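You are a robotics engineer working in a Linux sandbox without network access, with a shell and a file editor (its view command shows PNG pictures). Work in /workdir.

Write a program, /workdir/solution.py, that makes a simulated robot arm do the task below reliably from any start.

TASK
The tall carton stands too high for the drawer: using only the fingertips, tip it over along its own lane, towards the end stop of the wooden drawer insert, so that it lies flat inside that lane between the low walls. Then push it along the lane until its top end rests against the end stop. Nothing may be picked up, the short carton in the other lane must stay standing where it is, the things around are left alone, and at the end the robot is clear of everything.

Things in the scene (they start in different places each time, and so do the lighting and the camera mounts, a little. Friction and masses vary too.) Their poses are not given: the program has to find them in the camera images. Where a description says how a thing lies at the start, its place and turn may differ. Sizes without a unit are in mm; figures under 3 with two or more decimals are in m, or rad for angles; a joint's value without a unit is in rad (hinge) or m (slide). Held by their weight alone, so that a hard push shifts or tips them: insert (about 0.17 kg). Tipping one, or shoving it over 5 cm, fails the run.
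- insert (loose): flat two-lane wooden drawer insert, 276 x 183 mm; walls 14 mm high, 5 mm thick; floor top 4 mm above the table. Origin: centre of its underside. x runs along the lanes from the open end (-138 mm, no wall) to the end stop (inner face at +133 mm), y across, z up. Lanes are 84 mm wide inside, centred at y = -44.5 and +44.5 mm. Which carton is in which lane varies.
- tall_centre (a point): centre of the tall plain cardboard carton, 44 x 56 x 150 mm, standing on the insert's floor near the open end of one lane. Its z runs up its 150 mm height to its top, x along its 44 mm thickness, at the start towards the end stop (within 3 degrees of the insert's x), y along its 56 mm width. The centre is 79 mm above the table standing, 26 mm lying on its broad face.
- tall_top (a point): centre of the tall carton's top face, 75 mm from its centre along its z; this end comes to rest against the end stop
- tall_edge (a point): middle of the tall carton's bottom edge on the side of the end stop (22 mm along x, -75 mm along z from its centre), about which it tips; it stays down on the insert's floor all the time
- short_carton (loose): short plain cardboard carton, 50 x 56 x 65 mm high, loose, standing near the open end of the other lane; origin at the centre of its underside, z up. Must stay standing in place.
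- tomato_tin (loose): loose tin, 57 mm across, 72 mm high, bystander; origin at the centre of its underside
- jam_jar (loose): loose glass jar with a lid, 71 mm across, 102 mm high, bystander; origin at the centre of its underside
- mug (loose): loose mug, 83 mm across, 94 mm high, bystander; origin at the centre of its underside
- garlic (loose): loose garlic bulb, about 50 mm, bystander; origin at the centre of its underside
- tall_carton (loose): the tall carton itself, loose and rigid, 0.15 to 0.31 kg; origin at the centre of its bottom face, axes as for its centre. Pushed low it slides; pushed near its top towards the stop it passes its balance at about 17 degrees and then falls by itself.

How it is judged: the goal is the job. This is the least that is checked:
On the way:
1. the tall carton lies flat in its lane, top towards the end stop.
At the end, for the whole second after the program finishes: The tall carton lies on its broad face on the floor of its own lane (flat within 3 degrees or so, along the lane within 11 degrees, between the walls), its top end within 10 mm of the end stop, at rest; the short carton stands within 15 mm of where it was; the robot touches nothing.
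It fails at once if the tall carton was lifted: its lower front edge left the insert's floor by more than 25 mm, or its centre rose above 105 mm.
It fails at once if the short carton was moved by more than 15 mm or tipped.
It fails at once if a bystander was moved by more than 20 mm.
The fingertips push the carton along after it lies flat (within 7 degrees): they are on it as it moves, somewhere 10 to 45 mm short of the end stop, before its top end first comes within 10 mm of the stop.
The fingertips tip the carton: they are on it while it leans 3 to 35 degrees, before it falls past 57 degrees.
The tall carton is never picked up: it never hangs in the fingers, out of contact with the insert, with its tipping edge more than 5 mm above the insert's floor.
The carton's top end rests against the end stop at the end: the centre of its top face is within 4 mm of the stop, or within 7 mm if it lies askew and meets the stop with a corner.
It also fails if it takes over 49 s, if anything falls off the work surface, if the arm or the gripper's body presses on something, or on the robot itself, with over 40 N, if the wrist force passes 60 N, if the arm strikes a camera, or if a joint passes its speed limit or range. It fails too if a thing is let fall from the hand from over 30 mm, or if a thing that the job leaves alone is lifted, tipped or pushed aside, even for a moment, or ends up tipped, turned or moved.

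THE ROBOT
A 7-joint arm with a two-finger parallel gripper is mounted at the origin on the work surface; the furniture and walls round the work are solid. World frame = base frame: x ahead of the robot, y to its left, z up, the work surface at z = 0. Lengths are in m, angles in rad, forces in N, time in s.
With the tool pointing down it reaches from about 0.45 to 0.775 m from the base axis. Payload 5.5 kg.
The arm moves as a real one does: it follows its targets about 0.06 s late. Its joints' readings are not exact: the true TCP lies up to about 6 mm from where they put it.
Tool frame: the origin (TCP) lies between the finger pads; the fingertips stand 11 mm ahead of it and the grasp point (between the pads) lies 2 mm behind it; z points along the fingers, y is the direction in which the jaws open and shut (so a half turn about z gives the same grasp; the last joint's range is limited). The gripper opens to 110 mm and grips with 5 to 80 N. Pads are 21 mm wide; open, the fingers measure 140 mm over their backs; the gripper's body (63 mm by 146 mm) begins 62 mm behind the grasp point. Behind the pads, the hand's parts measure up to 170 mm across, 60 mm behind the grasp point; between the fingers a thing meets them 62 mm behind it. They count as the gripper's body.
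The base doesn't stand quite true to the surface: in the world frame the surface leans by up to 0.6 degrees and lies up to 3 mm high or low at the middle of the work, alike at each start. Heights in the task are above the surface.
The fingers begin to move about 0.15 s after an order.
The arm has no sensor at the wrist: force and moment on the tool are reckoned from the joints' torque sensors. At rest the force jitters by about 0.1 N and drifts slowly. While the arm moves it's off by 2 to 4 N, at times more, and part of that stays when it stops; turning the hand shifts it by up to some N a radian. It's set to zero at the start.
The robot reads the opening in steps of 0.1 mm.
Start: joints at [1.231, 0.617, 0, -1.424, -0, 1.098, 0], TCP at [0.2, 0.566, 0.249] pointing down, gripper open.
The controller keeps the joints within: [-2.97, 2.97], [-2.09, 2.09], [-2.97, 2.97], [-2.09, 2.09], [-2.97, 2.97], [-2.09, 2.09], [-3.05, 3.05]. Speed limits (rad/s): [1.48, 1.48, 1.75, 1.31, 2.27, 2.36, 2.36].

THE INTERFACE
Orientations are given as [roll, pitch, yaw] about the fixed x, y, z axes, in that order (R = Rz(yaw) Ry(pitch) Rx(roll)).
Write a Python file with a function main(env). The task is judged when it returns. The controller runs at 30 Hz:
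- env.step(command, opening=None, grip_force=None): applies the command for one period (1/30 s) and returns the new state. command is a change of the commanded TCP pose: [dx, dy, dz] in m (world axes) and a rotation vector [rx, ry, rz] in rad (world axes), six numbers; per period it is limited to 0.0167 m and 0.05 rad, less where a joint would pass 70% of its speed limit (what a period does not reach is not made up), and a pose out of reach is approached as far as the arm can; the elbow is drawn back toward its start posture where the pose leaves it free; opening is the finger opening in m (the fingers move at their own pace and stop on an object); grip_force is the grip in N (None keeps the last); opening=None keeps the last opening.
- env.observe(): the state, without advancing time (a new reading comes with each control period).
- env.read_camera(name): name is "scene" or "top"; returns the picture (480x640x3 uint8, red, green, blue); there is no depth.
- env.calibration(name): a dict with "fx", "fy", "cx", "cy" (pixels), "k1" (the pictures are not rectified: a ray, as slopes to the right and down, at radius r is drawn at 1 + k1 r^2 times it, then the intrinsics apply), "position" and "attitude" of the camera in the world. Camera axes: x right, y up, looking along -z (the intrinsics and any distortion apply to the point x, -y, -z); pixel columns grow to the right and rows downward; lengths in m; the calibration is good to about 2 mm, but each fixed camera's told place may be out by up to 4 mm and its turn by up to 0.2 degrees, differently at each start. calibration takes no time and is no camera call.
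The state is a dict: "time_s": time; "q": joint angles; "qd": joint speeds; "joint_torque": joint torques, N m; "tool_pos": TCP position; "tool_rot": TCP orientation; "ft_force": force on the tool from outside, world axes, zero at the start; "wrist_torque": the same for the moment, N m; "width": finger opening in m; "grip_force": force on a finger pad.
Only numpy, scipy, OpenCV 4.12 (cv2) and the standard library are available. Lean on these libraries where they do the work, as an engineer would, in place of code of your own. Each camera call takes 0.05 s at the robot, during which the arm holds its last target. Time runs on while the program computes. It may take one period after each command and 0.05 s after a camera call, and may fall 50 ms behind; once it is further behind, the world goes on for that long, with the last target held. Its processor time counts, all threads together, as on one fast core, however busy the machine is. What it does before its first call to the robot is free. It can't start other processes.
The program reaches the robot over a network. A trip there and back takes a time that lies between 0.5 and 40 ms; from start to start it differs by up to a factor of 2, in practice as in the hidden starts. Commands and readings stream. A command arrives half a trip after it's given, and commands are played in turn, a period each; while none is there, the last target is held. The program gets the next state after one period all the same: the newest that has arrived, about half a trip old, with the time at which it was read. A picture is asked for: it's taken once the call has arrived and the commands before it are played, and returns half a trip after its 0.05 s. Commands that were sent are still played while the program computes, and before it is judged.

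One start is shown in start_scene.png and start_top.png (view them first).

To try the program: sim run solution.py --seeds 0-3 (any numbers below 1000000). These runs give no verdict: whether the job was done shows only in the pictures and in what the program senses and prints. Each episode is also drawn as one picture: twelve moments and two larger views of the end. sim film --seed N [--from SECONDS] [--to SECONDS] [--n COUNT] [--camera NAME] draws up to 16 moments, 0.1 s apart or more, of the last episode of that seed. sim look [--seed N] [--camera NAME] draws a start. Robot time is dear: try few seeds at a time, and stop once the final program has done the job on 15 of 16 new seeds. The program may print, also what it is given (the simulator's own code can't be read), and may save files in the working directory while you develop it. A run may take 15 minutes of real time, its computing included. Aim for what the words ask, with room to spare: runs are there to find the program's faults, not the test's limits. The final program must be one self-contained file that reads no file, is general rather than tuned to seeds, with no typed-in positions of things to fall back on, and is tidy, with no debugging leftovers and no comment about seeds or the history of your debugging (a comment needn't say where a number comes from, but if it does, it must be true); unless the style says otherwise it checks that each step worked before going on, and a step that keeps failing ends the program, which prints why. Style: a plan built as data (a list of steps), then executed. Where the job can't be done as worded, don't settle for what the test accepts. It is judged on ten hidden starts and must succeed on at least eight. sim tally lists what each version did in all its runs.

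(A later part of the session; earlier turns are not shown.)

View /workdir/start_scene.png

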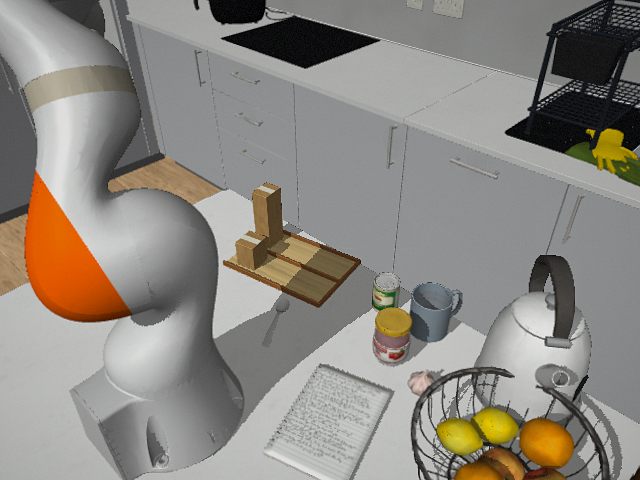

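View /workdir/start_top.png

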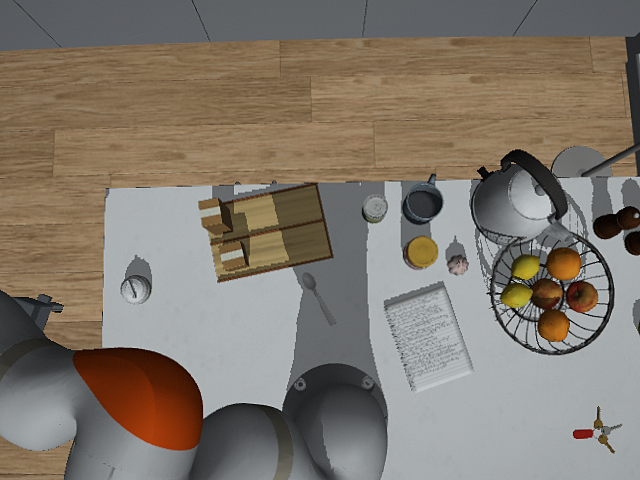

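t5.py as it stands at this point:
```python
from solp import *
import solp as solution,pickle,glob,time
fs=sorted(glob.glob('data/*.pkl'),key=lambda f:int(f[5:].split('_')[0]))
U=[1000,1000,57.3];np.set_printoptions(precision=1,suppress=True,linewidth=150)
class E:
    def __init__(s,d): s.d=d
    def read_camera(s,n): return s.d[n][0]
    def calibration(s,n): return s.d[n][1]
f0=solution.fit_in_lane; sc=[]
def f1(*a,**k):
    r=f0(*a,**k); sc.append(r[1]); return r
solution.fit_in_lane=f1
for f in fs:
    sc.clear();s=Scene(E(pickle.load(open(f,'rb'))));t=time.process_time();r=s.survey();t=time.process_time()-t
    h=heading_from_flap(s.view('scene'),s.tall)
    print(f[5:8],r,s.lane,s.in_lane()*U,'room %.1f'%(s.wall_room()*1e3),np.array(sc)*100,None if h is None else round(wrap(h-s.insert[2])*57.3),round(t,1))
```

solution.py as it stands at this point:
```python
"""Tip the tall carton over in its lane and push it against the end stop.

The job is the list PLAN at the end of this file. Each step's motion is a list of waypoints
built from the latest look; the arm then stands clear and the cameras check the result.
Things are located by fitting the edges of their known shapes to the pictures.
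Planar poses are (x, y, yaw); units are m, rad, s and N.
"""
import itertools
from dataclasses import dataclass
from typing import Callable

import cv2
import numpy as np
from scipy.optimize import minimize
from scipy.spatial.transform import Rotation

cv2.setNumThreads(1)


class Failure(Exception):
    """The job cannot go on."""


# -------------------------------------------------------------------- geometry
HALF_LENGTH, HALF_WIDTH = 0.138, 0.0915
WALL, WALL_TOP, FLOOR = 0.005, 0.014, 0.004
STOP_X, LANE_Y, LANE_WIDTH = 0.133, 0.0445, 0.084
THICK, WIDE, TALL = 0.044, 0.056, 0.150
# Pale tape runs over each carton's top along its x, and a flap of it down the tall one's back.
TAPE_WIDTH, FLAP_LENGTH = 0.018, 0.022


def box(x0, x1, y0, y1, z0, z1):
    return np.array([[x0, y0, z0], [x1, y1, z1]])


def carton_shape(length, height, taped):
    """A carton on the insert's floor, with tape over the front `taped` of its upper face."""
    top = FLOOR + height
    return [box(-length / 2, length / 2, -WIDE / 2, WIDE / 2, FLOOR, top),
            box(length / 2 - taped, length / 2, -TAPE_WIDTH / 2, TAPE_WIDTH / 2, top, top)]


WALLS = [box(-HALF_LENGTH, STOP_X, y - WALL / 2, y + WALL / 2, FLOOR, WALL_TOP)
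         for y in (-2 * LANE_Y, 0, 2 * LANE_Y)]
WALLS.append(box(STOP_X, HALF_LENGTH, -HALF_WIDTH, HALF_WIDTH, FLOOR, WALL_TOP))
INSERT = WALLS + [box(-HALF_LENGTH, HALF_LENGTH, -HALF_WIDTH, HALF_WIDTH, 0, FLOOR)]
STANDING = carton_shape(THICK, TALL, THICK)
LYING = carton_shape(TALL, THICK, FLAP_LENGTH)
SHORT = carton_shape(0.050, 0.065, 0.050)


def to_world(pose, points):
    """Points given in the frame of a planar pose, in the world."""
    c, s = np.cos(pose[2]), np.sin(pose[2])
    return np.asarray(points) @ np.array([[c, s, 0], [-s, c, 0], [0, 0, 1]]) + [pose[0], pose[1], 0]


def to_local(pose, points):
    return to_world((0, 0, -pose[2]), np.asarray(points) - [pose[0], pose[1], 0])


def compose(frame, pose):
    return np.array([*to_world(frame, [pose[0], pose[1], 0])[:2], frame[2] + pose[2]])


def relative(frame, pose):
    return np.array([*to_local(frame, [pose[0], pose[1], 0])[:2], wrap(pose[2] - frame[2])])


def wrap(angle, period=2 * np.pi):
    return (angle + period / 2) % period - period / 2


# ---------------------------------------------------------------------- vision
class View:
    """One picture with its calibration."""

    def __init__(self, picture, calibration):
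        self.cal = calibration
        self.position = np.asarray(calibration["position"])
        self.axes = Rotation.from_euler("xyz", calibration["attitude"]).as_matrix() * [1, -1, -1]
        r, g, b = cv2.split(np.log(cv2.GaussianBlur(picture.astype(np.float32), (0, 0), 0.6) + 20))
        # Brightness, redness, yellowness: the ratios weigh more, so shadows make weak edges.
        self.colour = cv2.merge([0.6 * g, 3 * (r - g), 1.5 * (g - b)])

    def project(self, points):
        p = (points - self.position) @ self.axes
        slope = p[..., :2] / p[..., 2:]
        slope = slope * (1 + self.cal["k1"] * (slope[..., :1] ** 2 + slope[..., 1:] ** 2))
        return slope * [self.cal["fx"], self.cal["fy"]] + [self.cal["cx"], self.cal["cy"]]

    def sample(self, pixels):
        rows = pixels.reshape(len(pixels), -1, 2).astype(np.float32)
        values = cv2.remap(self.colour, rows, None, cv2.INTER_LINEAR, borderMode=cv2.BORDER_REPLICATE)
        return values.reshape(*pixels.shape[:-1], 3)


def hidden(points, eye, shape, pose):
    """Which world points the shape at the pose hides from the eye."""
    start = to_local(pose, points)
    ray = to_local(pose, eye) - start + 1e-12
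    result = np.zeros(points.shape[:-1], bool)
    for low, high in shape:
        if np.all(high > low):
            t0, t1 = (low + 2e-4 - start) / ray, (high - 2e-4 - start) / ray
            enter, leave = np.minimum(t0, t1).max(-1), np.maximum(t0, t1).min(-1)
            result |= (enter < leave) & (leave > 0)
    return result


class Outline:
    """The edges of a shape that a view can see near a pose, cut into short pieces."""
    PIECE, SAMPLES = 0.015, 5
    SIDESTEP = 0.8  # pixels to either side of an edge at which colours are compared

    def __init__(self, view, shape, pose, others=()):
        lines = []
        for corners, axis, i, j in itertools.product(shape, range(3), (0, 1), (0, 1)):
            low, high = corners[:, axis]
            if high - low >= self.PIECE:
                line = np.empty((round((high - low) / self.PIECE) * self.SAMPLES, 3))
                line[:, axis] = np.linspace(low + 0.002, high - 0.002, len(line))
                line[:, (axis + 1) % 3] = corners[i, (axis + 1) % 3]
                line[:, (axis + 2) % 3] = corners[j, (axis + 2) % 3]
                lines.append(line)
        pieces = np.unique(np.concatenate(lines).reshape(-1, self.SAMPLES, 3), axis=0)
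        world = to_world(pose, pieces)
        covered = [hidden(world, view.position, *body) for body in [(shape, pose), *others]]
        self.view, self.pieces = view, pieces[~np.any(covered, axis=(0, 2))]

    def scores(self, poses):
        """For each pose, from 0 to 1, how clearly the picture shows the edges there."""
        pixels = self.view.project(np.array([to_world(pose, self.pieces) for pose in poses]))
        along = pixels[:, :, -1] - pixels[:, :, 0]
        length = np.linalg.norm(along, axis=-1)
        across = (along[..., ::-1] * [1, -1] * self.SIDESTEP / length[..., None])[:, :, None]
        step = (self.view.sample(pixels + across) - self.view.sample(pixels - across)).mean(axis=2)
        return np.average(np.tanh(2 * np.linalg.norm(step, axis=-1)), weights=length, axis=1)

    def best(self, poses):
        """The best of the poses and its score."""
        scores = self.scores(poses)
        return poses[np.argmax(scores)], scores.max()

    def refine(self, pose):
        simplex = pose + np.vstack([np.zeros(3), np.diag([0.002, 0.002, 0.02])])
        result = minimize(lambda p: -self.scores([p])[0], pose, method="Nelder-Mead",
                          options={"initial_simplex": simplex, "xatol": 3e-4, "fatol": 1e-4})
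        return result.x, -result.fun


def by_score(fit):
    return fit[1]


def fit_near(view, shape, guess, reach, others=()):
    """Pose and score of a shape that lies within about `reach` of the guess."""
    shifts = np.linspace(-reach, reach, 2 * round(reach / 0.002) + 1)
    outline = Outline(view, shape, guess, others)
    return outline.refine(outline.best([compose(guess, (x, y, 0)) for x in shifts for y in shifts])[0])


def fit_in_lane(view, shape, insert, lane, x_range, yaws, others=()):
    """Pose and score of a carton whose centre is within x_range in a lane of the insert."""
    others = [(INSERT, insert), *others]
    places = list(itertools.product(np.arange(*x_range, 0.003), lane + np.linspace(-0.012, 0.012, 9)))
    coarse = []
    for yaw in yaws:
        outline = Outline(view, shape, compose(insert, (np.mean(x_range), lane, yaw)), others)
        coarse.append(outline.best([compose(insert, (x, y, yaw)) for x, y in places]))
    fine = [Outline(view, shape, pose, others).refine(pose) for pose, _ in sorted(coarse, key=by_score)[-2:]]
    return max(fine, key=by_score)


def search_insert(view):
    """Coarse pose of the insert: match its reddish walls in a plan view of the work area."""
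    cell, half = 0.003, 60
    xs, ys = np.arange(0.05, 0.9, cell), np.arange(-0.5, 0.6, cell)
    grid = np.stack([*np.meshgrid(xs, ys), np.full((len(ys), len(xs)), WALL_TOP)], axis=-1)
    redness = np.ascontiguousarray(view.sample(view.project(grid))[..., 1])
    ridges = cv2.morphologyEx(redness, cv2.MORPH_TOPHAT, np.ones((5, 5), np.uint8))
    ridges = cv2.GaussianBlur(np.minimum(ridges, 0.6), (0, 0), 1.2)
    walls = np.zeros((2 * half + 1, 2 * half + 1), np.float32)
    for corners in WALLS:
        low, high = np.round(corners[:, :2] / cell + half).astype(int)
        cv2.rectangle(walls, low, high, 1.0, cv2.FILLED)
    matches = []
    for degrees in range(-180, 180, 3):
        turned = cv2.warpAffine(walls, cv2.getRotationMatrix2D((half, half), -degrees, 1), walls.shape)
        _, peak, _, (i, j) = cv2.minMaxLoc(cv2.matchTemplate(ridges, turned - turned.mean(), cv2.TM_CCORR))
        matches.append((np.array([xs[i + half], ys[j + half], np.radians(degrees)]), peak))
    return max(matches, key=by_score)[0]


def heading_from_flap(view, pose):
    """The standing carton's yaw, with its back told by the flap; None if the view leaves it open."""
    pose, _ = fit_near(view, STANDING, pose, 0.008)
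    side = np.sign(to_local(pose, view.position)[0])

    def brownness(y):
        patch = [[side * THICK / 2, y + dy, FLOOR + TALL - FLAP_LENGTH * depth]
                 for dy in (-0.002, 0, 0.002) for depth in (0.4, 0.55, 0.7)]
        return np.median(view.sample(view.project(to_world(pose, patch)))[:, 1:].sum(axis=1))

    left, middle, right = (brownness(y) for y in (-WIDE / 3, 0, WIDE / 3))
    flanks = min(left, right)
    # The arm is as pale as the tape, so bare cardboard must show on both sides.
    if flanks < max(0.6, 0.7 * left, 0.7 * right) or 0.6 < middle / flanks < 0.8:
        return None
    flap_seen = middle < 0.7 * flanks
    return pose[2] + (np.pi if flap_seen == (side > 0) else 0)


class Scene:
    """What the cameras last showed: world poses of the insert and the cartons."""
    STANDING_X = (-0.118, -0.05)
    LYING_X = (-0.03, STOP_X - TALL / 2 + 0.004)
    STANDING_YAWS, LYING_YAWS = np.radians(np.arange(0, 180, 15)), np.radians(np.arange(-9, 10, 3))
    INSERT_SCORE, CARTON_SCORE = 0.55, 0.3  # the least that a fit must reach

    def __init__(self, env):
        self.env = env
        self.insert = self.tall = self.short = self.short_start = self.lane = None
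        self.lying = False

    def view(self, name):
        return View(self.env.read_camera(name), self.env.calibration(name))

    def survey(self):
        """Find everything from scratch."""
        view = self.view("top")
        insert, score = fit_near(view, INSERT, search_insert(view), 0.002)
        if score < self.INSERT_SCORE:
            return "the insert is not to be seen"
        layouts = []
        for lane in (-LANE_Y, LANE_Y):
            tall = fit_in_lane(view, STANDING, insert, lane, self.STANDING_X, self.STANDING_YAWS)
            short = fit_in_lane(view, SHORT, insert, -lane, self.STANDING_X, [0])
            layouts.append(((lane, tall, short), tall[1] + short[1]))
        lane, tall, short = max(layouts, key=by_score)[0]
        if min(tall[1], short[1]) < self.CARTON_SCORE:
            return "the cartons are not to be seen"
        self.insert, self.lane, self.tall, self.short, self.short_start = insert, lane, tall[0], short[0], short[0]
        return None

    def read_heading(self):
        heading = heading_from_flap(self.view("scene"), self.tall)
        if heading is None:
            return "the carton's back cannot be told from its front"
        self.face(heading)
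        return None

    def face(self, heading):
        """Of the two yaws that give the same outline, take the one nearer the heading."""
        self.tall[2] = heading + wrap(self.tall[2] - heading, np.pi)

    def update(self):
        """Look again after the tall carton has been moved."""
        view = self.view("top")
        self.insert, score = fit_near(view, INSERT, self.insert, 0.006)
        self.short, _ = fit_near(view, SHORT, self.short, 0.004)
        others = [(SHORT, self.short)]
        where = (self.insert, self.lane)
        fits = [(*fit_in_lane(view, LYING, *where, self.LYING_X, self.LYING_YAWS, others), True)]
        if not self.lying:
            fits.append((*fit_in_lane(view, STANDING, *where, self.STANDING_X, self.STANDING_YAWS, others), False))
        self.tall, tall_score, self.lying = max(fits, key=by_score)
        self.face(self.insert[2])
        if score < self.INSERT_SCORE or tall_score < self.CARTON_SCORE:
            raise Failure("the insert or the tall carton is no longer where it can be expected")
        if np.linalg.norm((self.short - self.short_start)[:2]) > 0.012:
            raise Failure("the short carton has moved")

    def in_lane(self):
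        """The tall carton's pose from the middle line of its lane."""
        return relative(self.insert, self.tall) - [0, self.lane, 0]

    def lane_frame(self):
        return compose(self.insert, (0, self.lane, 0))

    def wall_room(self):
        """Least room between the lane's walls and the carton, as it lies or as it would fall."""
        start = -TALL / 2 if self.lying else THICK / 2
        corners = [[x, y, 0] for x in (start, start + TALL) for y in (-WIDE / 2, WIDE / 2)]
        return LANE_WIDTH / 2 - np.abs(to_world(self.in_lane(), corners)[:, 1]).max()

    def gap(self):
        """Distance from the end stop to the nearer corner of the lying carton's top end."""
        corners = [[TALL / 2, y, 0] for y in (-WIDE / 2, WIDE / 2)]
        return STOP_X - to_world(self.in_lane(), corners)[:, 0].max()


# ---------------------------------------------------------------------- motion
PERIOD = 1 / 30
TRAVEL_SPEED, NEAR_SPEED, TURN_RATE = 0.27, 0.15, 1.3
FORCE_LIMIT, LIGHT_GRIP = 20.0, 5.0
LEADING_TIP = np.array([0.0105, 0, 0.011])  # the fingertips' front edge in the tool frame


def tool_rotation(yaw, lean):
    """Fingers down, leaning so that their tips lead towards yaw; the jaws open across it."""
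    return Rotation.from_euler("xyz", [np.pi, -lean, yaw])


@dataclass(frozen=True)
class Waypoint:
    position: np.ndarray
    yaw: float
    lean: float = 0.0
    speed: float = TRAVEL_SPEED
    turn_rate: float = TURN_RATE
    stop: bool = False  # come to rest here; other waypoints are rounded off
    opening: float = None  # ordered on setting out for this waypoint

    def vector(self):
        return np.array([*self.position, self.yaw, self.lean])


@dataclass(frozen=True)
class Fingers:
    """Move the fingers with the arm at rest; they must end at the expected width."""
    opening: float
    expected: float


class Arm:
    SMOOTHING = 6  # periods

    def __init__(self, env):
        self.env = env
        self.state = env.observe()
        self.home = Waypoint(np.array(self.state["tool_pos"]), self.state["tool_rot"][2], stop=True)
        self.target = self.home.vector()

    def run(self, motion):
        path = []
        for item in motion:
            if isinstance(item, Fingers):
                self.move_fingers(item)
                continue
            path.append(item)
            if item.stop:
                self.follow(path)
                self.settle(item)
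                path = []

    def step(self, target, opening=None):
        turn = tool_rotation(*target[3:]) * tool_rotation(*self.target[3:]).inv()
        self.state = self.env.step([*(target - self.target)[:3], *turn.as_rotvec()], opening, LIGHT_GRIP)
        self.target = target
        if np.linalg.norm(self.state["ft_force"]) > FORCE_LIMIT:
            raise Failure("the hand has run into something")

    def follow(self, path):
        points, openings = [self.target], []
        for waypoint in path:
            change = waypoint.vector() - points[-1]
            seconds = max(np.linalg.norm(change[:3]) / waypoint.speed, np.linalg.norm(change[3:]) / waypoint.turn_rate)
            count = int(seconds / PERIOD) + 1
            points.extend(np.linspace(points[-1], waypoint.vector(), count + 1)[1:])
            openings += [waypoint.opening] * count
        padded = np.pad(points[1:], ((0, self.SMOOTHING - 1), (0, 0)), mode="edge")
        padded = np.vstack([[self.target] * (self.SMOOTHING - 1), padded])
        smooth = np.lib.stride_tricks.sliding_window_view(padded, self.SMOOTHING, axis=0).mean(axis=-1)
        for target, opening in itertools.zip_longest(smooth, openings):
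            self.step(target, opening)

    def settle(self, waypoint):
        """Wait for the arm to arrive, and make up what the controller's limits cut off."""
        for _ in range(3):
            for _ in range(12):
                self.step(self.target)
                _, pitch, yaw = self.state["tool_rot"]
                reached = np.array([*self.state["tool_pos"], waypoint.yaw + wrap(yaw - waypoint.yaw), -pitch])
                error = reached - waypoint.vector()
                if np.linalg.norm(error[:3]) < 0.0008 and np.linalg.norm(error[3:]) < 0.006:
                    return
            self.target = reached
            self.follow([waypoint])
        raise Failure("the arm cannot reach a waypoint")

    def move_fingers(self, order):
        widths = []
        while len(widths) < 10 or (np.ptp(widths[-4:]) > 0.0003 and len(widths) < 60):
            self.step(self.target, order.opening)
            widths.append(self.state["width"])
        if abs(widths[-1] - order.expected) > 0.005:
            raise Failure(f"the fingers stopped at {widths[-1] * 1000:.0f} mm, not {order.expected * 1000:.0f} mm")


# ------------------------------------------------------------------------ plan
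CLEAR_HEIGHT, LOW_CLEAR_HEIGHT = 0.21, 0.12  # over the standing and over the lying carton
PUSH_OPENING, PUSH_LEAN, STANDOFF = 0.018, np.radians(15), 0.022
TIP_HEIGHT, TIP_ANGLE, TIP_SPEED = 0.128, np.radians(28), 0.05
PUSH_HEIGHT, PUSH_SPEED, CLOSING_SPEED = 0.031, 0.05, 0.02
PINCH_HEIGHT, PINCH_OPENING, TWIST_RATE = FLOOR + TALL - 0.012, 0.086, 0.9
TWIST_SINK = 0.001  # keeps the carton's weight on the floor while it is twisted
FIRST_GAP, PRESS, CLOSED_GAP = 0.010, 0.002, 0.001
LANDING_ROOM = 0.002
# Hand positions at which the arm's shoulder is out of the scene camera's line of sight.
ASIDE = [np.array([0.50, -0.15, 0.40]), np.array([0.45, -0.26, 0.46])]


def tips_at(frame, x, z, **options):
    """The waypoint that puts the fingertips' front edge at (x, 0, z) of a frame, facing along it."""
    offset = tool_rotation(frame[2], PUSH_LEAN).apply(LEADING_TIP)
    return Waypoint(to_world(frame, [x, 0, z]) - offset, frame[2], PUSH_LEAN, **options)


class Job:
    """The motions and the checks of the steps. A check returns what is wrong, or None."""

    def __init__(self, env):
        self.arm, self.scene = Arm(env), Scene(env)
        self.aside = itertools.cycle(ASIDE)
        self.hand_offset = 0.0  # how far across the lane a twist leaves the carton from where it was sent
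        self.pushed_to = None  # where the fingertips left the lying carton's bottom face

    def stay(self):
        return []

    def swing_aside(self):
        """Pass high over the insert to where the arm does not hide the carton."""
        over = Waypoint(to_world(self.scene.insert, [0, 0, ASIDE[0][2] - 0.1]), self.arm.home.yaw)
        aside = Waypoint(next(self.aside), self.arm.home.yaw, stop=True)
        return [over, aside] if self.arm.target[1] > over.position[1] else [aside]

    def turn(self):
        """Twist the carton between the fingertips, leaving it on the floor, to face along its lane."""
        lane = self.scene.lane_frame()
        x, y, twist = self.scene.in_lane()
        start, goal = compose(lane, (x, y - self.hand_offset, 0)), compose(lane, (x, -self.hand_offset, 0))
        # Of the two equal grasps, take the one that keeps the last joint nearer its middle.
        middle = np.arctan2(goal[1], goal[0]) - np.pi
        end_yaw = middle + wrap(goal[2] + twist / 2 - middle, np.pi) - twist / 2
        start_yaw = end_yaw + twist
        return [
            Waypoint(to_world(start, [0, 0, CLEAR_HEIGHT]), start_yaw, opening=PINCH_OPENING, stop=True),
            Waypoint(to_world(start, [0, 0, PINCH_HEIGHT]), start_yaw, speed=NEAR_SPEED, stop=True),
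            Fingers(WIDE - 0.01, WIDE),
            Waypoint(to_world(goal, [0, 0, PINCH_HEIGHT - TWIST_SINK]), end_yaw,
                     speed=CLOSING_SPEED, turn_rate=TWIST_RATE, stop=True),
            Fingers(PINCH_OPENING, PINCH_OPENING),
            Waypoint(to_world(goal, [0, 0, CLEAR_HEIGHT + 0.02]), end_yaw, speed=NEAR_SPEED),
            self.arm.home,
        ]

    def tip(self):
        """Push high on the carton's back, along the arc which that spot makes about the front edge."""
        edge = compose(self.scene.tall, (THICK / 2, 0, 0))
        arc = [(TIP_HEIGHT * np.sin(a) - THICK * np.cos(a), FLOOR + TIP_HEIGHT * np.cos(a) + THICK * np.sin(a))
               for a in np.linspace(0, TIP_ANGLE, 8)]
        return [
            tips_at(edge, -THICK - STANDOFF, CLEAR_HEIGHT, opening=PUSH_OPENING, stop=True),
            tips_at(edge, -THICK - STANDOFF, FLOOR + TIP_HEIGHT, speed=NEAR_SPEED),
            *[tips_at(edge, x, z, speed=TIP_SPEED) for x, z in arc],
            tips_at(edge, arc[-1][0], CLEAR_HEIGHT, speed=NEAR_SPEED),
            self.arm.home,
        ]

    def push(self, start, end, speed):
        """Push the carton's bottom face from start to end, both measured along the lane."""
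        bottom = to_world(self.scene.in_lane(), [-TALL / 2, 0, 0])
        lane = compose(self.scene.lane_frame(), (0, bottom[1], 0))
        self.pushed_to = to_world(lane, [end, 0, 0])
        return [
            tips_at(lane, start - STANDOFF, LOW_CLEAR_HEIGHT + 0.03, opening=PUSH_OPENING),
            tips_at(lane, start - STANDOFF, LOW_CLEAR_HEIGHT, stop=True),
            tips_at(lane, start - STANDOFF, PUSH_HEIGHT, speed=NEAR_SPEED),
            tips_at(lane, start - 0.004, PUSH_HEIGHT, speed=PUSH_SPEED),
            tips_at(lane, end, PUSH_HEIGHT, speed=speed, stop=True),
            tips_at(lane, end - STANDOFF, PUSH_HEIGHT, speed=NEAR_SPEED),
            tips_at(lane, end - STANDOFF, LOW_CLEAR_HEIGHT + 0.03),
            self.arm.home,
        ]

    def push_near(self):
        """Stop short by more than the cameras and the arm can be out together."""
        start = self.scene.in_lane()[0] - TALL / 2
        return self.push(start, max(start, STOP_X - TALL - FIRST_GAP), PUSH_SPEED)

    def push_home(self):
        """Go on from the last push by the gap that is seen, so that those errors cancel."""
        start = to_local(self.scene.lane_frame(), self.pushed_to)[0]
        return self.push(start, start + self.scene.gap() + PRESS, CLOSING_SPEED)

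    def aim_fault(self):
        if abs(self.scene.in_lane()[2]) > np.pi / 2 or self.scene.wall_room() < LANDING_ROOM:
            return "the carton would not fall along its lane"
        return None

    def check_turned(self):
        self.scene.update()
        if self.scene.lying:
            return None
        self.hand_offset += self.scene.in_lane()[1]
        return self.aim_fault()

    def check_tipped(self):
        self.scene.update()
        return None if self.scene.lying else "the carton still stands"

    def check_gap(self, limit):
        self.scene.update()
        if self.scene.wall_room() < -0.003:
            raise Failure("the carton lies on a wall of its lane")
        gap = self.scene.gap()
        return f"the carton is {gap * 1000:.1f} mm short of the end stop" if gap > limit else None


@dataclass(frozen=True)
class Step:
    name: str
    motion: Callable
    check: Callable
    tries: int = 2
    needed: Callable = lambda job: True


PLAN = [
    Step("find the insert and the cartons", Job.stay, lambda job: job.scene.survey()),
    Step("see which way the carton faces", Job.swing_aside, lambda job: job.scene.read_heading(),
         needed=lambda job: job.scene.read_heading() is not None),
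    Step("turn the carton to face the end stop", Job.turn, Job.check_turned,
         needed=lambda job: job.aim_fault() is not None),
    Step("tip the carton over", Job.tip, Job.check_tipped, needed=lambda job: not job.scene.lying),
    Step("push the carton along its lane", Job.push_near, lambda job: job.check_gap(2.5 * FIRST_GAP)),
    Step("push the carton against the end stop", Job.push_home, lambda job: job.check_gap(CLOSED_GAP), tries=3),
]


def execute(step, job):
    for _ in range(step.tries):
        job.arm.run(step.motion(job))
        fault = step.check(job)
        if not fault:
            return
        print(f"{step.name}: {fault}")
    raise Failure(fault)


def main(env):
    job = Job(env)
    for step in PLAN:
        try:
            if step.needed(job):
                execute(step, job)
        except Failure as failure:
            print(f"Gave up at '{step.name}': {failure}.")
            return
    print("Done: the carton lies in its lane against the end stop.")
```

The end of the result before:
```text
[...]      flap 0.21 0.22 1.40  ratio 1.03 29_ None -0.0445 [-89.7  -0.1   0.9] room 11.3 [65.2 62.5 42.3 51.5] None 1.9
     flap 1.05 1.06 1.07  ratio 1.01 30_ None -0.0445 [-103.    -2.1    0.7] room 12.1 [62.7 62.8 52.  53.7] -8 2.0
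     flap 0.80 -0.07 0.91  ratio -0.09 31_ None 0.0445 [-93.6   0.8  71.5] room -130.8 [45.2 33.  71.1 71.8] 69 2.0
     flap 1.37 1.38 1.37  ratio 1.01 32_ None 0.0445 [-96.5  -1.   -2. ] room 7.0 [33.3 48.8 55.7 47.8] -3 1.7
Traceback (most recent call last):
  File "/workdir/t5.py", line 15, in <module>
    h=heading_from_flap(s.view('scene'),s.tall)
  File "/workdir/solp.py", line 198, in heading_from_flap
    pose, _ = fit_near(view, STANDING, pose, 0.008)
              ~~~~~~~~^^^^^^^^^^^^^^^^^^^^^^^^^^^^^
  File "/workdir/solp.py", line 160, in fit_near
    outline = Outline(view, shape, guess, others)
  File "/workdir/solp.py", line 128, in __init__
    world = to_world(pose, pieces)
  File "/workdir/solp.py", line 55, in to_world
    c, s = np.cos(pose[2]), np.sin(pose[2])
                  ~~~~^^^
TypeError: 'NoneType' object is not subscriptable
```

```bash
cd /workdir; cat > t6.py <<'E'
exec(open('t5.py').read().split('for f in fs')[0])
ims=[]
for f in fs[24:]:
    d=pickle.load(open(f,'rb'));v=View(*d['top']);g=search_insert(v);p,s0=fit_near(v,INSERT,g,.002)
    sc.clear();s=Scene(E(d));r=s.survey()
    h=None if r else heading_from_flap(s.view('scene'),s.tall)
    print(f[5:8],r,p*U,round(s0,2),np.array(sc)*100,None if r else (s.in_lane()*U, relative(s.insert,s.short)*U),h and round(wrap(h-s.insert[2])*57.3))
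    ims.append(cv2.resize(d['top'][0][160:305,165:345,::-1],None,fx=2,fy=2,interpolation=cv2.INTER_CUBIC))
cv2.imwrite('o.png',np.vstack([np.hstack(ims[i:i+5]) for i in range(0,20,5)]))
E
OMP_NUM_THREADS=1 python3 t6.py
```

View /workdir/o.png

```text
     flap 1.36 1.34 1.34  ratio 0.99 24_ None [377.  213.4 -89.9] 0.85 [39.4 37.2 58.  60.5] (array([-52.1,  -2. ,  78.1]), array([-101. ,  -46.8,   -0.7])) -103
     flap 0.08 0.91 0.09  ratio 11.52 25_ None [366.6 263.  -78.5] 0.84 [65.5 64.5 46.7 54.8] (array([-101.4,    1.7,    0.1]), array([-103.2,   40.8,    0.1])) None
     flap 1.02 0.11 1.04  ratio 0.10 26_ None [423.5 231.7 -86.8] 0.77 [39.2 50.3 56.6 53.3] (array([-61.1,  -0.4,   7.2]), array([-78.2, -43.2,   0.6])) -172
     flap 1.13 1.14 1.13  ratio 1.01 27_ None [426.  182.5 -78.4] 0.78 [42.  34.4 53.7 57.7] (array([-89. ,  -2. , 178.6]), array([-85.3, -44.9,  -0.9])) 0
     flap 1.40 1.35 0.27  ratio 5.08 28_ None [378.3 251.2 -86.8] 0.81 [60.1 60.1 44.9 51. ] (array([-100.5,   -3.9,  178.2]), array([-93.9,  40.6,  -0.8])) None
     flap 0.21 0.22 1.40  ratio 1.03 29_ None [341.5 240.1 -85.8] 0.9 [65.2 62.5 42.3 51.5] (array([-89.7,  -0.1,   0.9]), array([-86.1,  47.1,   1.2])) None
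     flap 1.05 1.06 1.07  ratio 1.01 30_ None [413.1 249.6 -84.4] 0.84 [62.7 62.8 52.  53.7] (array([-103. ,   -2.1,    0.7]), array([-100.2,   43.5,   -3.5])) -8
     flap 0.80 -0.07 0.91  ratio -0.09 31_ None [399.7 251.6 -81.6] 0.91 [45.2 33.  71.1 71.8] (array([-93.6,   0.8,  71.5]), array([-96.1, -44.3,  -1. ])) 69
     flap 1.37 1.38 1.37  ratio 1.01 32_ None [394.7 222.  -93.3] 0.75 [33.3 48.8 55.7 47.8] (array([-96.5,  -1. ,  -2. ]), array([-96.5, -42.2,  -0.3])) -3
33_ the cartons are not to be seen [404.3 201.2 -78.4] 0.64 [39.1 26.6 25.7 53.9] None None
     flap 0.37 0.37 0.37  ratio 1.00 34_ None [373.5 264.4 -78.3] 0.93 [80.5 75.4 60.8 48.3] (array([-77.3,  -0.4,  75.2]), array([-96.6,  46.3,  -1.2])) None
     flap 0.05 0.05 0.05  ratio 0.99 35_ None [344.7 252.9 -81. ] 0.92 [75.5 69.1 53.8 45.5] (array([-92.5,   4.9,  93. ]), array([-90.8,  43.8,   0.3])) None
     flap 0.77 0.23 0.78  ratio 0.30 36_ None [401.8 253.7 -90.1] 0.94 [60.9 40.8 75.8 77.7] (array([-74.5,  -5.1,  78. ]), array([-95.4, -47.1,  -0.2])) 77
     flap 1.44 0.20 1.52  ratio 0.14 37_ None [442.1 106.8 -91.1] 0.84 [63.3 59.4 43.3 37.2] (array([-86.2,  -5.7,  90.3]), array([-98.1,  41.1,  -0.7])) 90
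     flap 1.33 0.13 1.29  ratio 0.10 38_ None [403.2 231.1 -90. ] 0.87 [51.4 56.6 67.6 68.4] (array([-84. ,  -0.3,   2.4]), array([-95.4, -46. ,   1.1])) -178
     flap 1.51 1.50 1.50  ratio 1.00 39_ None [419.5 118.8 -86.2] 0.82 [56.8 53.6 40.5 47.2] (array([-82.9,  -3.3,   2. ]), array([-100.2,   42.3,    1. ])) 3
     flap 1.06 0.17 0.17  ratio 0.97 40_ None [376.5 235.7 -84.9] 0.95 [69.7 68.9 49.8 43.6] (array([-73.2,  -0.9,  80.9]), array([-87.2,  41.4,  -2.3])) None
     flap 1.21 1.19 1.19  ratio 1.00 41_ None [352.5 237.5 -93.6] 0.83 [39.2 52.8 63.6 58.2] (array([-100.6,    0.9,   -1.1]), array([-91.5, -46.2,  -0.2])) -4
     flap 1.27 1.28 1.27  ratio 1.01 42_ None [381.6 261.4 -82.1] 0.93 [69.2 69.5 43.6 58.5] (array([-93.6,  -2.9,  -0.3]), array([-92.5,  41.2,   1.5])) 4
     flap 1.41 1.43 1.41  ratio 1.02 43_ None [387.8 252.6 -90. ] 0.82 [66.6 65.4 55.  58.1] (array([-99.4,   3.2,   0.2]), array([-103.1,   44.3,   -1.3])) 1
```

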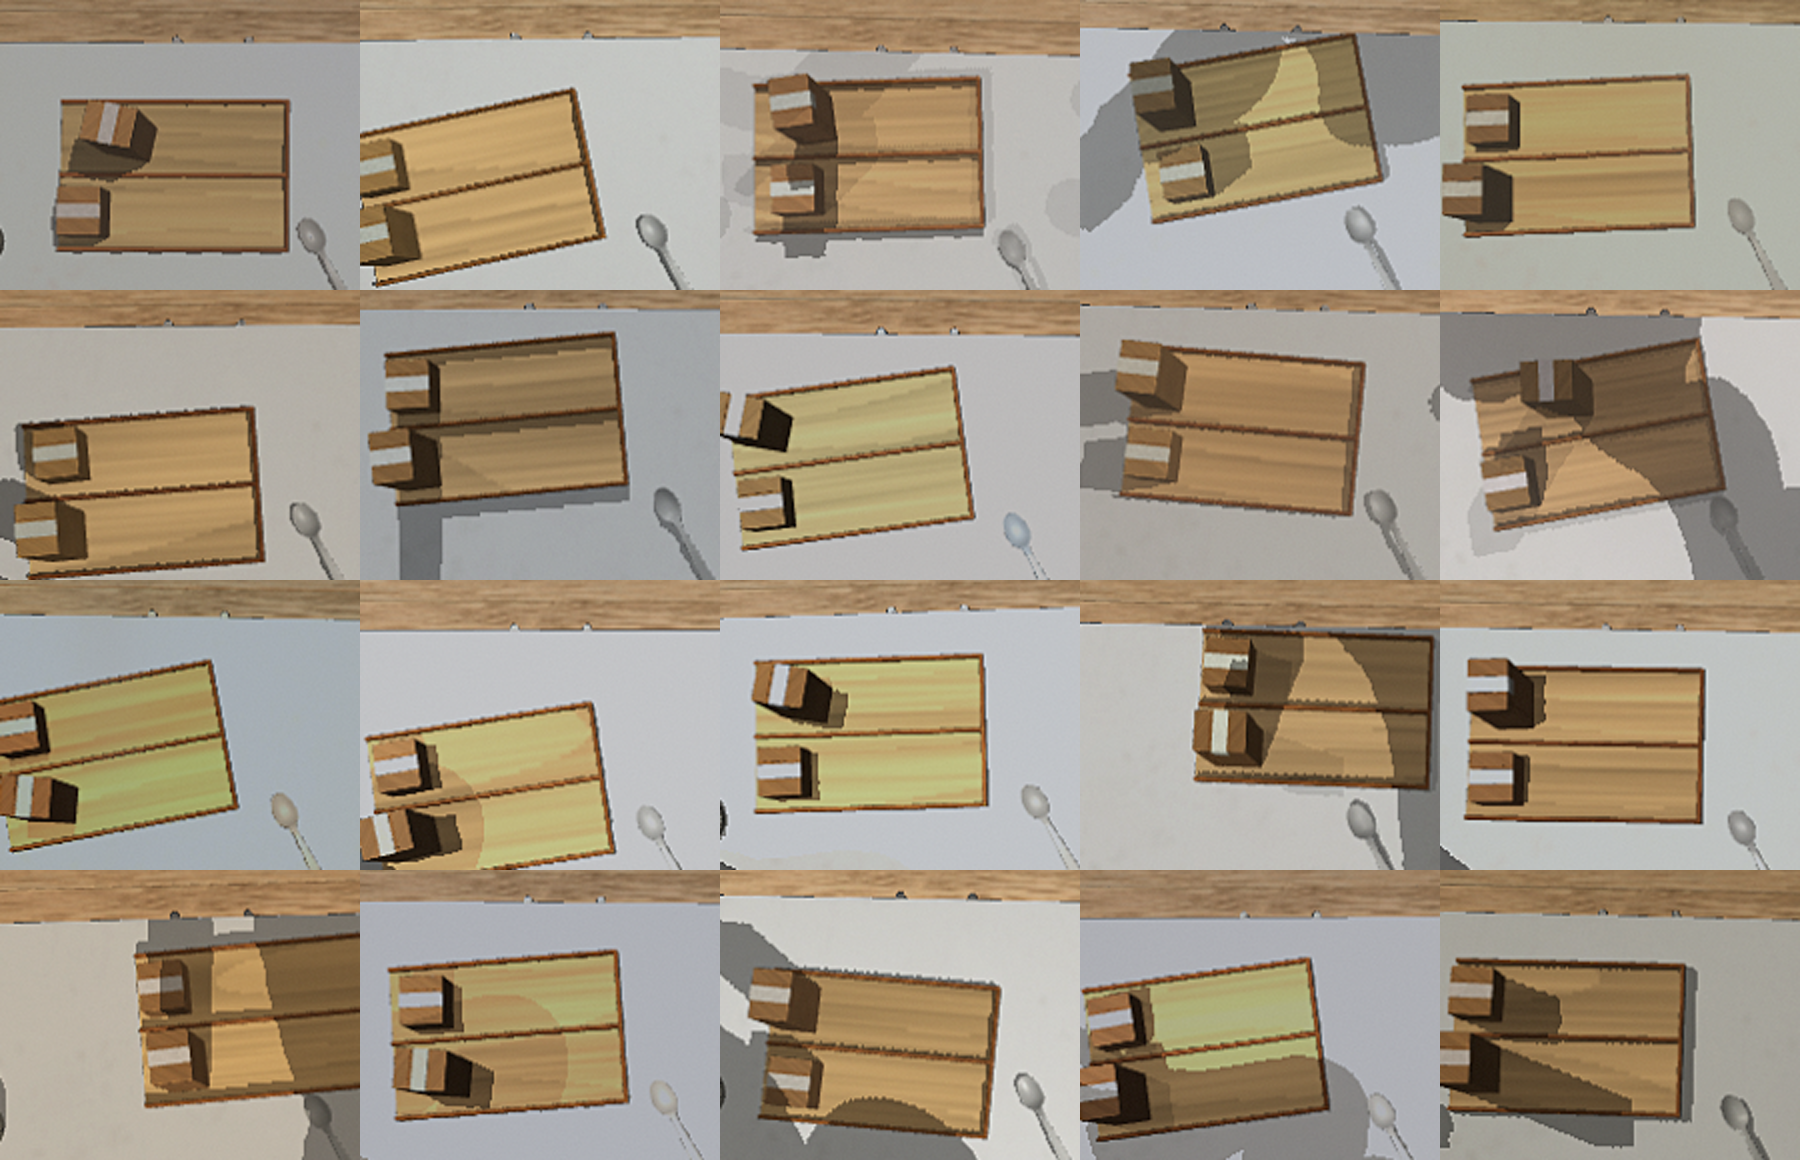

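```bash
cd /workdir; sed -i 's/STANDING_X = (-0.118, -0.05)/STANDING_X = (-0.124, STOP_X - THICK \/ 2)/' solution.py; for s in $(seq 200 399); do sim look --seed $s --camera top; done | awk '{print $2}' > l.txt; cat > t7.py <<'E'
from solution import *
import pickle,glob,solution
from multiprocessing import Pool
U=[1000,1000,57.3];np.set_printoptions(precision=0,suppress=True,linewidth=150)
cal=pickle.load(open(glob.glob('data/0_*')[0],'rb'))['top'][1]
class E:
    def __init__(s,d): s.d=d
    def read_camera(s,n): return s.d
    def calibration(s,n): return cal
def f(p):
    s=Scene(E(cv2.imread(p.strip())[...,::-1].copy()));r=s.survey()
    if r: return r
    t=s.in_lane();t[2]=wrap(t[2],np.pi)
    return t*U,relative(s.insert,s.short)*U,s.insert*U
L=list(open('l.txt'));R=Pool(4).map(f,L);odd=[]
for i,r in enumerate(R):
    if isinstance(r,str) or r[0][0]>-72 or r[0][0]<-110 or abs(r[0][2])>5 or abs(r[0][1])>7 or r[1][0]>-72: print(i+200,r);odd.append(i)
I=np.array([r[2] for r in R if not isinstance(r,str)]);print(I.min(0),I.max(0))
t=[cv2.resize(cv2.imread(L[i].strip())[150:310,140:350],None,fx=1.3,fy=1.3,interpolation=cv2.INTER_CUBIC) for i in odd]
for i,x in zip(odd,t): cv2.putText(x,str(i+200),(220,200),0,.7,(0,0,255),2)
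t+=[t[0]*0]*(-len(t)%7)
cv2.imwrite('m_top.png',np.vstack([np.hstack(t[i:i+7]) for i in range(0,len(t),7)]))
E
OMP_NUM_THREADS=1 python3 t7.py
```

View /workdir/m_top.png

```text
202 (array([-77.,  -5., -78.]), array([-96., -46.,   2.]), array([411., 289., -85.]))
203 (array([-66.,   2.,   7.]), array([-90.,  48.,  -2.]), array([436., 251., -97.]))
204 (array([-63.,   1.,  82.]), array([-90., -44.,  -2.]), array([417., 278., -78.]))
207 (array([-64.,   2., -84.]), array([-80., -43.,  -0.]), array([427., 147., -87.]))
208 (array([-94.,  -8.,   1.]), array([-75., -44.,   1.]), array([371., 262., -89.]))
210 (array([-53.,   6., -89.]), array([-104.,  -44.,    1.]), array([449., 282., -86.]))
214 (array([-57.,   0.,   0.]), array([-93., -41.,  -2.]), array([408., 156., -78.]))
216 (array([-100.,   -7.,   -1.]), array([-83., -41.,   0.]), array([434., 230., -89.]))
217 (array([-48.,  -4., -89.]), array([-93., -42.,   0.]), array([409., 288., -85.]))
218 (array([-55.,  -1.,  83.]), array([-99., -46.,  -0.]), array([430., 267., -86.]))
225 (array([-56.,   2., -87.]), array([-92.,  47.,   1.]), array([420., 189., -81.]))
230 (array([-33.,  -5.,  85.]), array([-95., -42.,  -2.]), array([407., 259., -77.]))
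232 (array([-71.,  -6.,  85.]), array([-83.,  40.,  -2.]), array([431., 168., -83.]))
234 (array([-62.,   0., -87.]), array([-92., -42.,   2.]), array([370., 256., -94.]))
238 (array([-79.,   1.,  80.]), array([-92.,  45.,  -0.]), array([347., 276., -88.]))
250 (array([-47.,  -1., -76.]), array([-96.,  47.,   1.]), array([422., 260., -82.]))
256 (array([-57.,  -0., -71.]), array([-103.,  -46.,    1.]), array([451., 273., -90.]))
257 (array([-72.,  -1.,   1.]), array([-82.,  40.,   0.]), array([437., 210., -79.]))
260 (array([-79.,   4.,  81.]), array([-85.,  47.,  -3.]), array([370., 239., -87.]))
261 (array([-93.,  -5.,   5.]), array([-98.,  46.,  -1.]), array([421., 246., -93.]))
262 (array([-45.,   2.,  88.]), array([-96.,  42.,   1.]), array([398., 286., -82.]))
263 (array([-90.,  -1.,  73.]), array([-94., -48.,  -1.]), array([409., 248., -89.]))
265 (array([-56.,  -1.,   1.]), array([-98.,  42.,  -1.]), array([428., 226., -83.]))
269 (array([-87.,  -1., -63.]), array([-88.,  44.,  -1.]), array([429., 281., -81.]))
277 (array([-47.,  -4.,  89.]), array([-92.,  42.,  -1.]), array([ 412.,  260., -102.]))
281 (array([-65.,   3.,  72.]), array([-98.,  43.,   2.]), array([407., 237., -92.]))
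282 (array([-81.,   0.,  88.]), array([-102.,  -42.,    1.]), array([359., 249., -85.]))
284 (array([-50.,   2., -90.]), array([-96., -43.,   0.]), array([442., 109., -80.]))
286 (array([-69.,   3.,  87.]), array([-90., -45.,  -3.]), array([458., 252., -86.]))
289 (array([-88.,  -3.,  84.]), array([-78., -44.,   1.]), array([411., 249., -97.]))
291 (array([-76.,  -0., -85.]), array([-93., -42.,  -2.]), array([411., 237., -79.]))
296 (array([-92.,  -4., -78.]), array([-95.,  44.,  -3.]), array([376., 231., -92.]))
297 (array([-94.,   2.,  79.]), array([-87.,  48.,  -2.]), array([405., 259., -94.]))
304 (array([-71.,  -2.,  82.]), array([-96.,  41.,  -2.]), array([339., 278., -86.]))
307 (array([-34.,  -5.,  85.]), array([-96., -49.,   1.]), array([438., 272., -79.]))
308 (array([-69.,  -1.,  72.]), array([-89.,  44.,  -0.]), array([357., 272., -91.]))
310 (array([-82.,  -2., -81.]), array([-97.,  42.,   0.]), array([413., 236., -84.]))
315 (array([-54.,   1.,  85.]), array([-98.,  42.,   1.]), array([376., 266., -85.]))
320 (array([-71.,   5.,  82.]), array([-96.,  46.,   1.]), array([450., 191., -85.]))
321 (array([-87.,   0.,  83.]), array([-85., -40.,  -1.]), array([420., 276., -84.]))
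326 (array([-86.,   2., -89.]), array([-93., -43.,  -1.]), array([422., 224., -78.]))
327 (array([-70.,   3.,  -3.]), array([-99.,  43.,   1.]), array([401., 264., -96.]))
328 (array([-94.,   7.,  86.]), array([-95.,  45.,  -0.]), array([469., 158., -86.]))
329 (array([-81.,   5.,  81.]), array([-100.,   43.,    0.]), array([392., 191., -77.]))
332 (array([-61.,   5.,  88.]), array([-93.,  46.,  -1.]), array([357., 237., -86.]))
337 (array([-62.,  -7., -84.]), array([-84., -42.,   2.]), array([429., 234., -78.]))
338 (array([-80.,  -5., -81.]), array([-88.,  45.,   1.]), array([351., 288., -88.]))
340 (array([-62.,   4., -83.]), array([-79., -45.,  -0.]), array([372., 274., -86.]))
348 (array([-63.,   8.,  84.]), array([-98.,  49.,  -1.]), array([379., 274., -87.]))
352 (array([-99.,  -7.,   1.]), array([-75., -46.,  -1.]), array([424., 230., -84.]))
355 (array([-85.,  -1.,   7.]), array([-85.,  46.,  -2.]), array([399., 234., -94.]))
357 (array([-92.,  -1.,  81.]), array([-102.,   46.,   -3.]), array([399., 275., -76.]))
369 (array([-81.,   6.,  89.]), array([-96., -45.,  -1.]), array([419., 236., -97.]))
370 (array([-87.,  -8.,  89.]), array([-88.,  40.,  -1.]), array([365., 258., -85.]))
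374 (array([-81.,   3., -90.]), array([-89., -41.,   1.]), array([353., 282., -77.]))
382 (array([-81.,   9.,  89.]), array([-88., -48.,  -1.]), array([366., 253., -81.]))
383 (array([-77.,   5., -89.]), array([-95.,  46.,   1.]), array([419., 190., -84.]))
391 (array([-79.,   3., -88.]), array([-98.,  46.,   2.]), array([448., 212., -84.]))
393 (array([-68.,  -1.,  68.]), array([-77., -45.,  -2.]), array([423., 248., -99.]))
398 (array([-74.,  -1.,  84.]), array([-85., -45.,  -2.]), array([430., 153., -89.]))
399 (array([-63.,   7., -84.]), array([-94.,  43.,  -2.]), array([435., 265., -91.]))
[ 332.   96. -102.] [475. 302. -76.]
```

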